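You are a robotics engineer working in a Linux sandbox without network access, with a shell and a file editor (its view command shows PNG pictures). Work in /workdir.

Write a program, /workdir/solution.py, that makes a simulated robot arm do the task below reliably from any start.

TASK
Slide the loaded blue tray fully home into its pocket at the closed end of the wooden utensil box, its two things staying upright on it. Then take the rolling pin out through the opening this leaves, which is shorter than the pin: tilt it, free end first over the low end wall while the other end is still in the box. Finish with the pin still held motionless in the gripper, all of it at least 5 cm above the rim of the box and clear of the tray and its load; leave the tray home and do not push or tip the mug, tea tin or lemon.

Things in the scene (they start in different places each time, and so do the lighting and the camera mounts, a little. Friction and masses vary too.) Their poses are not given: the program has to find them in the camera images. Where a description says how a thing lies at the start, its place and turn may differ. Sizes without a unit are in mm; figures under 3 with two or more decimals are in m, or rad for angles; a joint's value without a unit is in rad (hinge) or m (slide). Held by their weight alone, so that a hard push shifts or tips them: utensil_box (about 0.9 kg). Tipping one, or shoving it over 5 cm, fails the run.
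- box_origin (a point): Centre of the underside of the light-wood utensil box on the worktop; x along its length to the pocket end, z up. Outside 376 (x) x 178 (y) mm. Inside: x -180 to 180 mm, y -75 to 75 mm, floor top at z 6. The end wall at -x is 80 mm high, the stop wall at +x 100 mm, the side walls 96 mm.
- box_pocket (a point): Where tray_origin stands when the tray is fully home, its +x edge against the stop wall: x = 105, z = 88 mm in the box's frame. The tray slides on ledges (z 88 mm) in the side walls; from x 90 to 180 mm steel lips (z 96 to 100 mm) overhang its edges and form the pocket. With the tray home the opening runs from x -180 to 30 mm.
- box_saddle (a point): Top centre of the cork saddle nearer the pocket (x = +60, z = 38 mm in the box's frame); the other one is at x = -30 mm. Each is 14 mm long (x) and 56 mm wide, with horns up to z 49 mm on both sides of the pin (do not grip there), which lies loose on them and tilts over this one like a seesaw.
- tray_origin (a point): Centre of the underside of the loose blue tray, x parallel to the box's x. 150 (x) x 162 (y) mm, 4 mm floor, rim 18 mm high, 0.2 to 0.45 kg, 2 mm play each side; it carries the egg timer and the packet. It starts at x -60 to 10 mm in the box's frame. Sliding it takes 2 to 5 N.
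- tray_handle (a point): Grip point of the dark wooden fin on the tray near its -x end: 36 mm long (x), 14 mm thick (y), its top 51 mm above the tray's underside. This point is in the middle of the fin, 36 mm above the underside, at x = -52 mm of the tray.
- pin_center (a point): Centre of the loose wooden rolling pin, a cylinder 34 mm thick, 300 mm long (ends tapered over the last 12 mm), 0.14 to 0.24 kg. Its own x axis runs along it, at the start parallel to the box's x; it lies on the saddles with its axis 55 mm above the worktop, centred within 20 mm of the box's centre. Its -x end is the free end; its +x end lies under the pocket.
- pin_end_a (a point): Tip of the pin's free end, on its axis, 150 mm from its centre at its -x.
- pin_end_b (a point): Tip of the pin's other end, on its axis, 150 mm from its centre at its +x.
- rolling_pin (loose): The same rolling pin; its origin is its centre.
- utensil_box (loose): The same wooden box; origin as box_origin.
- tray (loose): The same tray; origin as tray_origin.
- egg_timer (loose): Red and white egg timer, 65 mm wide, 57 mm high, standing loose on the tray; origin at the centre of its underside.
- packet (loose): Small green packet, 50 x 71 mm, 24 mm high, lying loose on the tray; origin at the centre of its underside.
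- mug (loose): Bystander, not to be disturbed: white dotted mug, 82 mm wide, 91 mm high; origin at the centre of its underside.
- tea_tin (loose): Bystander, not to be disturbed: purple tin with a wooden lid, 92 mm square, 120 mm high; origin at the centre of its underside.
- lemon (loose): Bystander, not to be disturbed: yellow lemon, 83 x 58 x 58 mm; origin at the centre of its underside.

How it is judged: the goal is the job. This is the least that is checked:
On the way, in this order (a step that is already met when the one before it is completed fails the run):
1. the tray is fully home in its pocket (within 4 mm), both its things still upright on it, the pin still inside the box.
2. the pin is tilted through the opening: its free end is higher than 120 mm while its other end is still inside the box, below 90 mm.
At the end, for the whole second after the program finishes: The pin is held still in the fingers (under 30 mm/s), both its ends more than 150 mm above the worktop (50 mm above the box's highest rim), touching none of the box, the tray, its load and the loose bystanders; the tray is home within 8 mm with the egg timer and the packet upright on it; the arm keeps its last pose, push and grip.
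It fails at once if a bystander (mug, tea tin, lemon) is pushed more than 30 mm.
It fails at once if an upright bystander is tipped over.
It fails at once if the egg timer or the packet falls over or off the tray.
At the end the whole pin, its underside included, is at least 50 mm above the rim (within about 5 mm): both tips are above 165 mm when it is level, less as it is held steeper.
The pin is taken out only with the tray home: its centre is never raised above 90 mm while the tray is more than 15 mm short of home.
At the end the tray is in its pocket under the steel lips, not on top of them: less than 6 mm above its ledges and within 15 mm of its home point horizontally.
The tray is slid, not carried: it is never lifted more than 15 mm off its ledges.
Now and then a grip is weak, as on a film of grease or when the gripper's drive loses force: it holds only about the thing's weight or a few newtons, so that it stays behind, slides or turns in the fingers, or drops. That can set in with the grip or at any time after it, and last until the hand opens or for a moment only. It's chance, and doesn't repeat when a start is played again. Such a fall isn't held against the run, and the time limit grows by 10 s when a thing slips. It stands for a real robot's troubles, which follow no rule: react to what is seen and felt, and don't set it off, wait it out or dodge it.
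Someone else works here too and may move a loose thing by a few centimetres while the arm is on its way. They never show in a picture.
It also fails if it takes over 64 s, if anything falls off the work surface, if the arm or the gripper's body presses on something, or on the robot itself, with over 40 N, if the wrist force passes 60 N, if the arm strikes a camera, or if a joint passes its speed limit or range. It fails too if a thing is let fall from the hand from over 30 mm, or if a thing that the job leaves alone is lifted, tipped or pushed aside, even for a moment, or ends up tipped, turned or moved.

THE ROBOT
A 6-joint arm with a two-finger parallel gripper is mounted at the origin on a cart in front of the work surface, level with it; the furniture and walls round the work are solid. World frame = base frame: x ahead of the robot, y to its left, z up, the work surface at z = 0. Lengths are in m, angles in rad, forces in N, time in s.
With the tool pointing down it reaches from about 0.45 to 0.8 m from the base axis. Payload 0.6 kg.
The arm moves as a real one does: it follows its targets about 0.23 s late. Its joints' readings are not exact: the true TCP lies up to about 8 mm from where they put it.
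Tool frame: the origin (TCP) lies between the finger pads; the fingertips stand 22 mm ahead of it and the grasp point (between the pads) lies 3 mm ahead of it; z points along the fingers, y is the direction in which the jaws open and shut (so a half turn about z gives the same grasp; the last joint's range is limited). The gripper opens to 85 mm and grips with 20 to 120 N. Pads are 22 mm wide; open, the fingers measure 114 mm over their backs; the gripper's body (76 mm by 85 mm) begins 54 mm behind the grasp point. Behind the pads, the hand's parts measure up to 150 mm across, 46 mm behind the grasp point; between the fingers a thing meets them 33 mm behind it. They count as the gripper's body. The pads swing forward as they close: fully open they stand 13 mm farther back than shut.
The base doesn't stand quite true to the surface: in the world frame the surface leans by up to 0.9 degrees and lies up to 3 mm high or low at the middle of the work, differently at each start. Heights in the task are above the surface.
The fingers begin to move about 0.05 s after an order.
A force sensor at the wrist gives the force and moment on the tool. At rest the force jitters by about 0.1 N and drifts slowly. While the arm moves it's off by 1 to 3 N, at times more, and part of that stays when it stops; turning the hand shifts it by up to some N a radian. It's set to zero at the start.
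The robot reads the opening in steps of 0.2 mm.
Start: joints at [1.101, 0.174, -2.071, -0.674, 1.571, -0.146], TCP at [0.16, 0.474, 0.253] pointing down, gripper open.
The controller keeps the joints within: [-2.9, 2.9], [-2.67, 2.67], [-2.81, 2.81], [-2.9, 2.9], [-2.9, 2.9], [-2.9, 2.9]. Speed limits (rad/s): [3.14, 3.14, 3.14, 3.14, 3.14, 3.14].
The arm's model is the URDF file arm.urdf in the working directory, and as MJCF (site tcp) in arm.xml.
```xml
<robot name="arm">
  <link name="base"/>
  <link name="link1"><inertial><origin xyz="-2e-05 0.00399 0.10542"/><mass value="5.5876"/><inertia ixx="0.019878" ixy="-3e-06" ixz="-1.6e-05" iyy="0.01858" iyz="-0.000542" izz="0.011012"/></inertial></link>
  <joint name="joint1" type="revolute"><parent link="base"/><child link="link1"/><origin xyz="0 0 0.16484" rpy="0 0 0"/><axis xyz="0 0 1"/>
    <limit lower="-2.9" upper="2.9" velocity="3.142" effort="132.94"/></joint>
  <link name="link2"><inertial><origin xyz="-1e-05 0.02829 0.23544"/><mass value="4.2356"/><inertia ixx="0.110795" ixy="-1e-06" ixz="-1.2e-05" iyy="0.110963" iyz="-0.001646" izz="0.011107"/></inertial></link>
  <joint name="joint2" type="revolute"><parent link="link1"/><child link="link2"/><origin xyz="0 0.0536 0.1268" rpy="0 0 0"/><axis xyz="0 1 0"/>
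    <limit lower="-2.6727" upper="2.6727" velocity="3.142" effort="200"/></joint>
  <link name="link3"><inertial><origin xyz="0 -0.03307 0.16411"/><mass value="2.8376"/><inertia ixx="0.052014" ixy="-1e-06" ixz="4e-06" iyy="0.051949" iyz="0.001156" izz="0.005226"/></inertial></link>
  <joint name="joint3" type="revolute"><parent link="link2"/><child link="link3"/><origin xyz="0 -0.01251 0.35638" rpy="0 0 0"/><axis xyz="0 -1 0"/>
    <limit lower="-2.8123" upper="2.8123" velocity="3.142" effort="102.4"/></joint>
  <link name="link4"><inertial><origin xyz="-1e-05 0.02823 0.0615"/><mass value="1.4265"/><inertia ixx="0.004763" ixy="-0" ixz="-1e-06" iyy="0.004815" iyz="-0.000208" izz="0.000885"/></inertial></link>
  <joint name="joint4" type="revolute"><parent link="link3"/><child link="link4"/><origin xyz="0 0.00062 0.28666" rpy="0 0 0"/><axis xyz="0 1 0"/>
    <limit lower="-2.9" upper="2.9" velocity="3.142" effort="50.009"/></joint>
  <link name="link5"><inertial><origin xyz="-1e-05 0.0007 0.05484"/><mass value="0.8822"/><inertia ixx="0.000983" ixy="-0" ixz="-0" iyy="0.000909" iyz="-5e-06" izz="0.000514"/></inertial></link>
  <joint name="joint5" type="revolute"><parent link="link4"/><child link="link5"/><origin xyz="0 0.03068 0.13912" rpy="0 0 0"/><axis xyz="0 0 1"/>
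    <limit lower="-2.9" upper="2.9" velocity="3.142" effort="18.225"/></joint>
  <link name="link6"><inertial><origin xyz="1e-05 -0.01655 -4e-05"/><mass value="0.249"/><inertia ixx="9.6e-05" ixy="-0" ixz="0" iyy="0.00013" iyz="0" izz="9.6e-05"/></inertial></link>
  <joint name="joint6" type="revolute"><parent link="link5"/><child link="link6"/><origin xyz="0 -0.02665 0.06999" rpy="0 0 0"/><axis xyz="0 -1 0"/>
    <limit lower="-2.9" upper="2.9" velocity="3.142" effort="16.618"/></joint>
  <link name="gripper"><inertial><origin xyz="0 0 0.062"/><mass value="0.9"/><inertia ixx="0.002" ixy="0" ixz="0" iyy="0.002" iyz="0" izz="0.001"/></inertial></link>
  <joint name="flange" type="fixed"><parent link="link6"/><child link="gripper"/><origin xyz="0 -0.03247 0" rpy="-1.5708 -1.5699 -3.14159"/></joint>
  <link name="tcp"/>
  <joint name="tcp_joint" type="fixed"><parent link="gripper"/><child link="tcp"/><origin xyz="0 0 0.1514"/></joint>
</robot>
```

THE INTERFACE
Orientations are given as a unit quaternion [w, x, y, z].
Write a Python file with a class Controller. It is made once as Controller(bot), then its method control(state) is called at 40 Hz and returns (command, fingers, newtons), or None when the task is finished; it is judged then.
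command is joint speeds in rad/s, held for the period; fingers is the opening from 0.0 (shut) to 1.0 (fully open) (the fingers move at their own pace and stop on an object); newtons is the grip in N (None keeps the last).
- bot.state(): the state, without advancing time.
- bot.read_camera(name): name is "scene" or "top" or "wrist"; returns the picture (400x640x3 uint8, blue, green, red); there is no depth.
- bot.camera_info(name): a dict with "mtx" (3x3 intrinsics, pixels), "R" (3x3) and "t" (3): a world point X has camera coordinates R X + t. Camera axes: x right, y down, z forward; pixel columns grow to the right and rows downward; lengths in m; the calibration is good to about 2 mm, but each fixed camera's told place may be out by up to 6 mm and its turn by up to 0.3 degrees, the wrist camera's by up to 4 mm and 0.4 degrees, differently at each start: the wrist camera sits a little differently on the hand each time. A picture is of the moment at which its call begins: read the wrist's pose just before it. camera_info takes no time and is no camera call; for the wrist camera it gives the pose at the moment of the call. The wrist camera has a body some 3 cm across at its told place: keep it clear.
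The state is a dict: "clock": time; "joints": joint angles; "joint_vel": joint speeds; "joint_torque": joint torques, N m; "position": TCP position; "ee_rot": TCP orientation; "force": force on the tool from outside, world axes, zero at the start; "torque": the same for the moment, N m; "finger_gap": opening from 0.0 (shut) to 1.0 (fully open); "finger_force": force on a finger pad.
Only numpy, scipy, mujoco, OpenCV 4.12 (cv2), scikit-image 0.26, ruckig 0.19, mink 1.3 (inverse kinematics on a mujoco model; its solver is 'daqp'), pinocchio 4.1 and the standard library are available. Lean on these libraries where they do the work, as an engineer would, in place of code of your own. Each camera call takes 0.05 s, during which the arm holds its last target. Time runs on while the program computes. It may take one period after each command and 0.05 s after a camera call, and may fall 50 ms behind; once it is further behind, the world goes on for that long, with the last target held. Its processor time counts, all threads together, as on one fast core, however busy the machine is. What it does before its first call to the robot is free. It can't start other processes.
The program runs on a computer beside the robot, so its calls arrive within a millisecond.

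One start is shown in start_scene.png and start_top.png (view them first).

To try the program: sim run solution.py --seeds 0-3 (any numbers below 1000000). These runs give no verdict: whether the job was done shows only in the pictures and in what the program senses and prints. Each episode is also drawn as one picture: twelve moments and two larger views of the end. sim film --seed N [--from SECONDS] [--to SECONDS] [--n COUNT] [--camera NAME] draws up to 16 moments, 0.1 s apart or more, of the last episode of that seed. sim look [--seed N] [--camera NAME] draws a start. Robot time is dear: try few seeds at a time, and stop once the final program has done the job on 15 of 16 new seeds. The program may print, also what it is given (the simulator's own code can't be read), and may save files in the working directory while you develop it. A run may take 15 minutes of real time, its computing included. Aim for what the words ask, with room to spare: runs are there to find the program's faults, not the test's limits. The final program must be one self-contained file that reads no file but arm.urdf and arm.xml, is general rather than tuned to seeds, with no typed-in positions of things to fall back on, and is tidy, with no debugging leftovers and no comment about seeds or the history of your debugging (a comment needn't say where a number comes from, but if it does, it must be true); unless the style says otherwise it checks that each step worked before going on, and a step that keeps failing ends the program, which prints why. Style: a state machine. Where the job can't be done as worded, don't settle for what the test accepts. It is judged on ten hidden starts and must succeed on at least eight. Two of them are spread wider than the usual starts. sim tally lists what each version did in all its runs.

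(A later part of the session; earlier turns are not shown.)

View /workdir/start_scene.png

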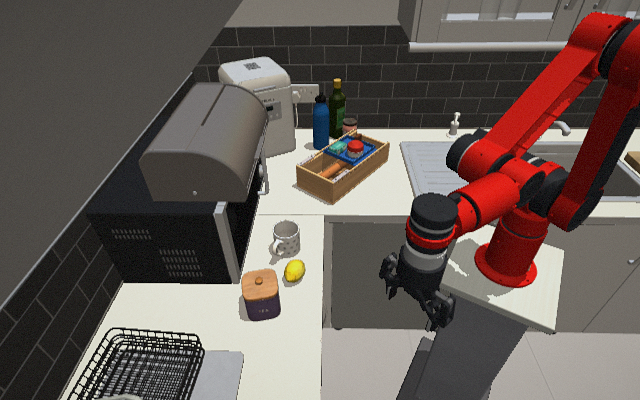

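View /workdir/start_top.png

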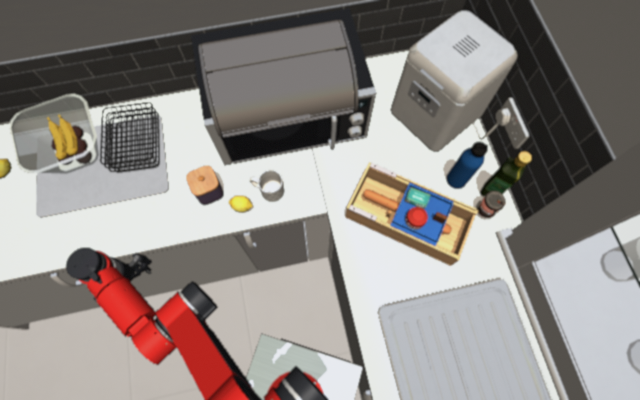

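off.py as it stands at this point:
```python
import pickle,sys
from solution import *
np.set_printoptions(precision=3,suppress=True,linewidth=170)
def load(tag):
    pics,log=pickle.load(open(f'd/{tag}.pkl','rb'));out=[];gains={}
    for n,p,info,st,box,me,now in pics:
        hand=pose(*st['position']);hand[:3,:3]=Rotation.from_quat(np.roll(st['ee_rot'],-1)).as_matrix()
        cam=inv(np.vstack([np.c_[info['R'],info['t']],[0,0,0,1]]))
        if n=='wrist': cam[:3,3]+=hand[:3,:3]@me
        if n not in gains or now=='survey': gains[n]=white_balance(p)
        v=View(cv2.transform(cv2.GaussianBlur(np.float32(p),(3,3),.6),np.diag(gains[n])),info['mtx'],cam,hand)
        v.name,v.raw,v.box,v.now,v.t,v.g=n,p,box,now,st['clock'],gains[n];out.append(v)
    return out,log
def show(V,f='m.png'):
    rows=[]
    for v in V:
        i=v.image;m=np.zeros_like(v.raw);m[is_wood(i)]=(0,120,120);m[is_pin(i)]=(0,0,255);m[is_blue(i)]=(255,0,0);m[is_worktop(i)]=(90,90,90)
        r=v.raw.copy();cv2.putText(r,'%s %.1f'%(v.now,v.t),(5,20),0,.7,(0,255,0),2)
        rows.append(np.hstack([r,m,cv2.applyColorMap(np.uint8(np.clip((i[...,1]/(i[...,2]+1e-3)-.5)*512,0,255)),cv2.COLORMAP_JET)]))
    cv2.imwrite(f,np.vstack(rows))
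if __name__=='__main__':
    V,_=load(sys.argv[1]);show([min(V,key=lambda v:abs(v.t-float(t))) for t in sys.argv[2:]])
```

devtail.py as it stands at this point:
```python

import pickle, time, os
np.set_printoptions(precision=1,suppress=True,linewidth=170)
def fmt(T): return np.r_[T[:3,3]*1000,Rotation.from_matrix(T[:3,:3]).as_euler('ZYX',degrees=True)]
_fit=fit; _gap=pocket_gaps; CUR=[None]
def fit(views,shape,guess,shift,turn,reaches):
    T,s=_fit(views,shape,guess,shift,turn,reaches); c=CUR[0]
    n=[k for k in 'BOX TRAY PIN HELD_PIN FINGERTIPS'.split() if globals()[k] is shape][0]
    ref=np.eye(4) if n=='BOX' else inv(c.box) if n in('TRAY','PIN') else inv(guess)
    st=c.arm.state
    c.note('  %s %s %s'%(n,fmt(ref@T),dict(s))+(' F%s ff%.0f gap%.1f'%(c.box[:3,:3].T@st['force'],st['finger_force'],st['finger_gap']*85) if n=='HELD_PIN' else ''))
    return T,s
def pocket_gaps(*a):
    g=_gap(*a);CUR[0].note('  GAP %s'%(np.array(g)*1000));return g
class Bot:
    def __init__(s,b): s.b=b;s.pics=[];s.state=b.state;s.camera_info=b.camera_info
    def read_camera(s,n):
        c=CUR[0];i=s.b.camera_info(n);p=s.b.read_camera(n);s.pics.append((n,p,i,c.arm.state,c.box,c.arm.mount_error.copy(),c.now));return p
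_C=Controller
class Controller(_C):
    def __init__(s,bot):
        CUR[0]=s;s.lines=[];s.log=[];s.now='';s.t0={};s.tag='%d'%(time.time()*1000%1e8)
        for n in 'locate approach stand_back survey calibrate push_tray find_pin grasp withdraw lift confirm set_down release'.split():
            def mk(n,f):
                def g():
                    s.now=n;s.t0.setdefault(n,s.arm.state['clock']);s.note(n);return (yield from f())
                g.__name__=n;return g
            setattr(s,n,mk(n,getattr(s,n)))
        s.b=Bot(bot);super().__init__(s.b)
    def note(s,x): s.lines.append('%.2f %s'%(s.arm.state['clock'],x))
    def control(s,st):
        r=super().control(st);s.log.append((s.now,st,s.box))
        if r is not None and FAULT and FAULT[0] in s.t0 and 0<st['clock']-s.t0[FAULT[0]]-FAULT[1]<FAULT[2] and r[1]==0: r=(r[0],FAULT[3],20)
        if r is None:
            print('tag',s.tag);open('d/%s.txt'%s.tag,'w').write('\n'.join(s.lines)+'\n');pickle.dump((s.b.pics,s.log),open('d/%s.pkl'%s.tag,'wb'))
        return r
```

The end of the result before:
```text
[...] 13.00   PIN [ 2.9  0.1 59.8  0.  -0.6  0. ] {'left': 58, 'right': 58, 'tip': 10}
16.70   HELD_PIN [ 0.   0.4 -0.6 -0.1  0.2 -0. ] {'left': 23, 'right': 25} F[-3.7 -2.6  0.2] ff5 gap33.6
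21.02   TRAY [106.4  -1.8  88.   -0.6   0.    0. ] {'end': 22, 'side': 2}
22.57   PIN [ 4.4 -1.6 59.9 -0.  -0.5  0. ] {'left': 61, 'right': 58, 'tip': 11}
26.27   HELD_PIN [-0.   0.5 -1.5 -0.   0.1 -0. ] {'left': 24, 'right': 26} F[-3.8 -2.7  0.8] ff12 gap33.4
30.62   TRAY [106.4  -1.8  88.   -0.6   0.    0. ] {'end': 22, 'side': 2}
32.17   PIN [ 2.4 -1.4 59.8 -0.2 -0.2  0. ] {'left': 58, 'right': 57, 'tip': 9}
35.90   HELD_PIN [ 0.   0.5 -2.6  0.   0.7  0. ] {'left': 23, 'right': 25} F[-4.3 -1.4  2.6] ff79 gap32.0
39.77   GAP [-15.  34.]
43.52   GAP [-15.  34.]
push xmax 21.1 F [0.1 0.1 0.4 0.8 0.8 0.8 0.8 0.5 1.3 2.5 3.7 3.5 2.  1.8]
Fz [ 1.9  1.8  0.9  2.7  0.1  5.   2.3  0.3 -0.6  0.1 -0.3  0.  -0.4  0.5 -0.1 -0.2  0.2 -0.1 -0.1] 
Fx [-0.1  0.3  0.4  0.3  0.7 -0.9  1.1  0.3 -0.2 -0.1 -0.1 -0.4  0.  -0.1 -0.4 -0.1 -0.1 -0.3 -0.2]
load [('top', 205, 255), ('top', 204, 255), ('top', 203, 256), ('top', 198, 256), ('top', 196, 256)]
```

```bash
cd /workdir; head -12 d/15989468.txt; grep -v BOX d/15989442.txt | sed -n 14,75p; python3 off.py 15989468 3.7 4.6; sed -i "s/s.tag='%d'%(time.time()\*1000%1e8)/s.tag='%d_%d'%(time.time()%1e5,abs(bot.camera_info('top')['t'][0])*1e7%1e4)/" devtail.py
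```

View /workdir/m.png

```text
0.00 locate
0.10 approach
3.05 survey
3.90   BOX [ 599.3 -137.5    0.    58.8    0.     0. ] {'end': 24}
3.90   BOX [ 598.5 -138.7   -9.2   58.4   -0.7    0. ] {'end': 24, 'left': 29, 'right': 31}
4.70   BOX [ 598.4 -138.7   -9.2   58.4   -0.7    0. ] {'end': 24, 'left': 27, 'right': 29}
4.70   BOX [ 598.3 -138.8   -9.2   58.4   -0.7    0. ] {'end': 24, 'left': 27, 'right': 29}
4.70   TRAY [-14.8  -1.1  88.    0.1   0.   -0. ] {'side': 7}
4.70 stand_back
6.75 locate
6.85 approach
9.80 survey
13.00   PIN [-104.8    0.1   58.4    0.    -0.9    0. ] {'left': 56, 'right': 57}
13.00 grasp
14.72   TRAY [107.5  -0.   88.    0.    0.    0. ] {'end': 12}
14.72   PIN [ 2.9 -0.1 55.   0.1  0.   0. ] {'left': 36, 'right': 36}
16.70   HELD_PIN [ 0.   0.4 -0.6 -0.1  0.2 -0. ] {'left': 23, 'right': 25} F[-3.7 -2.6  0.2] ff5 gap33.6
16.70 withdraw
16.88   HELD_PIN [ 0.  -0.   0.2 -0.  -0.1  0. ] {'left': 23, 'right': 27} F[-3.7 -2.5  0.1] ff5 gap33.6
17.07   HELD_PIN [ 0.   0.   0.3 -0.1 -0.6  0. ] {'left': 23, 'right': 27} F[-3.1 -2.2 -0.8] ff5 gap33.6
17.27   HELD_PIN [-0.   0.1 -3.1 -0.  -2.3  0. ] {'left': 24, 'right': 27} F[-3.2 -2.3 -0.9] ff4 gap33.6
17.27 set_down
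17.43   HELD_PIN [ 0.   0.3 -4.9  0.1 -1.4 -0. ] {'left': 24, 'right': 27} F[-3.8 -2.2 -2.1] ff79 gap31.8
18.35 release
19.75 survey
21.02   TRAY [106.4  -1.8  88.   -0.6   0.    0. ] {'end': 22, 'side': 2}
21.02 find_pin
22.57   TRAY [106.4   0.   88.   -0.    0.    0. ] {}
22.57   PIN [-93.4  -1.6  59.2  -0.   -0.4   0. ] {'left': 60, 'right': 59}
22.57   PIN [ 4.4 -1.6 59.9 -0.  -0.5  0. ] {'left': 61, 'right': 58, 'tip': 11}
22.57   PIN [-105.4   -1.5   59.2   -0.    -0.4    0. ] {'left': 58, 'right': 55}
22.57 grasp
24.30   TRAY [107.5   0.   88.   -0.    0.    0. ] {'end': 13}
24.30   PIN [ 4.4 -2.  55.   0.   0.   0. ] {'left': 34, 'right': 34}
26.27   HELD_PIN [-0.   0.5 -1.5 -0.   0.1 -0. ] {'left': 24, 'right': 26} F[-3.8 -2.7  0.8] ff12 gap33.4
26.27 withdraw
26.45   HELD_PIN [ 0.   0.1 -0.4  0.   0.3  0. ] {'left': 23, 'right': 25} F[-3.9 -2.6  0.8] ff12 gap33.4
26.65   HELD_PIN [ 0.  -0.   0.5 -0.  -0.3  0. ] {'left': 23, 'right': 24} F[-2.8 -3.  -0. ] ff12 gap33.4
26.85   HELD_PIN [ 0.  -0.  -2.2 -0.1 -2.1  0. ] {'left': 24, 'right': 26} F[-3.1 -2.1 -1.2] ff11 gap33.4
26.85 set_down
27.00   HELD_PIN [ 0.  -0.  -5.1 -0.1 -4.   0. ] {'left': 25, 'right': 28} F[-3.4 -2.4 -0.8] ff10 gap33.4
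27.95 release
29.35 survey
30.62   TRAY [106.4  -1.8  88.   -0.6   0.    0. ] {'end': 22, 'side': 2}
30.62 find_pin
32.17   TRAY [106.4  -0.   88.    0.    0.   -0. ] {}
32.17   PIN [-80.   -1.2  59.3  -0.2  -0.3   0. ] {'left': 60, 'right': 60}
32.17   PIN [ 2.4 -1.4 59.8 -0.2 -0.2  0. ] {'left': 58, 'right': 57, 'tip': 9}
32.17   PIN [-104.    -1.1   59.3   -0.2   -0.5    0. ] {'left': 59, 'right': 58}
32.17 grasp
33.92   TRAY [107.6  -1.4  88.    0.    0.   -0. ] {'end': 13, 'side': 1}
33.92   PIN [ 2.4 -1.9 55.  -0.2  0.   0. ] {'left': 35, 'right': 35}
35.90   HELD_PIN [ 0.   0.5 -2.6  0.   0.7  0. ] {'left': 23, 'right': 25} F[-4.3 -1.4  2.6] ff79 gap32.0
35.90 withdraw
36.08   HELD_PIN [ 0.   0.1 -0.   0.1  0.   0. ] {'left': 23, 'right': 26} F[-4.6 -1.3  3. ] ff79 gap32.0
36.27   HELD_PIN [-0.   0.1 -0.   0.1 -0.5 -0. ] {'left': 23, 'right': 26} F[-2.9 -3.4  2.5] ff79 gap32.0
36.48   HELD_PIN [ 0.   0.2  0.1  0.1 -0.7 -0. ] {'left': 23, 'right': 28} F[-2.9 -2.3 -0.1] ff79 gap32.0
36.67   HELD_PIN [-0.   0.1 -0.5  0.1  0.3  0. ] {'left': 23, 'right': 29} F[-3.7 -2.4 -1.3] ff79 gap32.0
36.88   HELD_PIN [ 0.   0.1 -0.5  0.1  0.4  0. ] {'left': 23, 'right': 28} F[-3.6 -2.3 -1.9] ff79 gap32.0
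37.08   HELD_PIN [ 0.   0.1 -0.3  0.1  0.2  0. ] {'left': 24, 'right': 28} F[-3.7 -2.2 -1.6] ff79 gap32.0
37.35   HELD_PIN [-0.   0.1 -0.4  0.1  0.3  0. ] {'left': 24, 'right': 28} F[-3.8 -2.6 -1.5] ff79 gap32.0
37.55   HELD_PIN [-0.   0.2 -0.4  0.1  0.4  0. ] {'left': 24, 'right': 28} F[-2.9 -2.5 -1.4] ff79 gap32.0
37.75   HELD_PIN [-0.   0.2 -0.   0.1  0.   0. ] {'left': 23, 'right': 27} F[-3.4 -2.3 -1.9] ff79 gap32.0
37.95   HELD_PIN [-0.   0.1 -0.   0.1  0.   0. ] {'left': 23, 'right': 29} F[-3.6 -2.2 -2. ] ff79 gap32.0
38.15   HELD_PIN [ 0.   0.1 -0.1  0.1  0.1  0. ] {'left': 23, 'right': 28} F[-3.2 -2.5 -1.6] ff79 gap32.0
38.35   HELD_PIN [-0.   0.1 -0.2  0.1  0.2  0. ] {'left': 23, 'right': 27} F[-3.4 -2.3 -1.4] ff79 gap32.0
38.55   HELD_PIN [ 0.   0.2 -0.1  0.1  0.1  0. ] {'left': 24, 'right': 28} F[-3.4 -2.1 -1.5] ff79 gap32.0
38.75   HELD_PIN [ 0.   0.1 -0.3  0.1  0.2  0. ] {'left': 24, 'right': 29} F[-3.7 -2.6 -1.9] ff79 gap32.0
38.95   HELD_PIN [ 0.   0.1 -0.1  0.1 -0.  -0. ] {'left': 24, 'right': 28} F[-3.4 -2.  -1.6] ff79 gap32.0
39.15   HELD_PIN [-0.   0.1 -0.1  0.1 -0.1 -0. ] {'left': 24, 'right': 28} F[-3.1 -2.3 -1.6] ff79 gap32.0
39.35   HELD_PIN [ 0.   0.1 -0.1  0.1 -0.1 -0. ] {'left': 24, 'right': 29} F[-3.7 -2.5 -1.6] ff79 gap32.0
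39.73   HELD_PIN [ 0.   0.1 -0.   0.1 -0.2 -0. ] {'left': 24, 'right': 29} F[-3.6 -2.4 -1.7] ff79 gap32.0
39.77   GAP [-15.  34.]
39.77 lift
```

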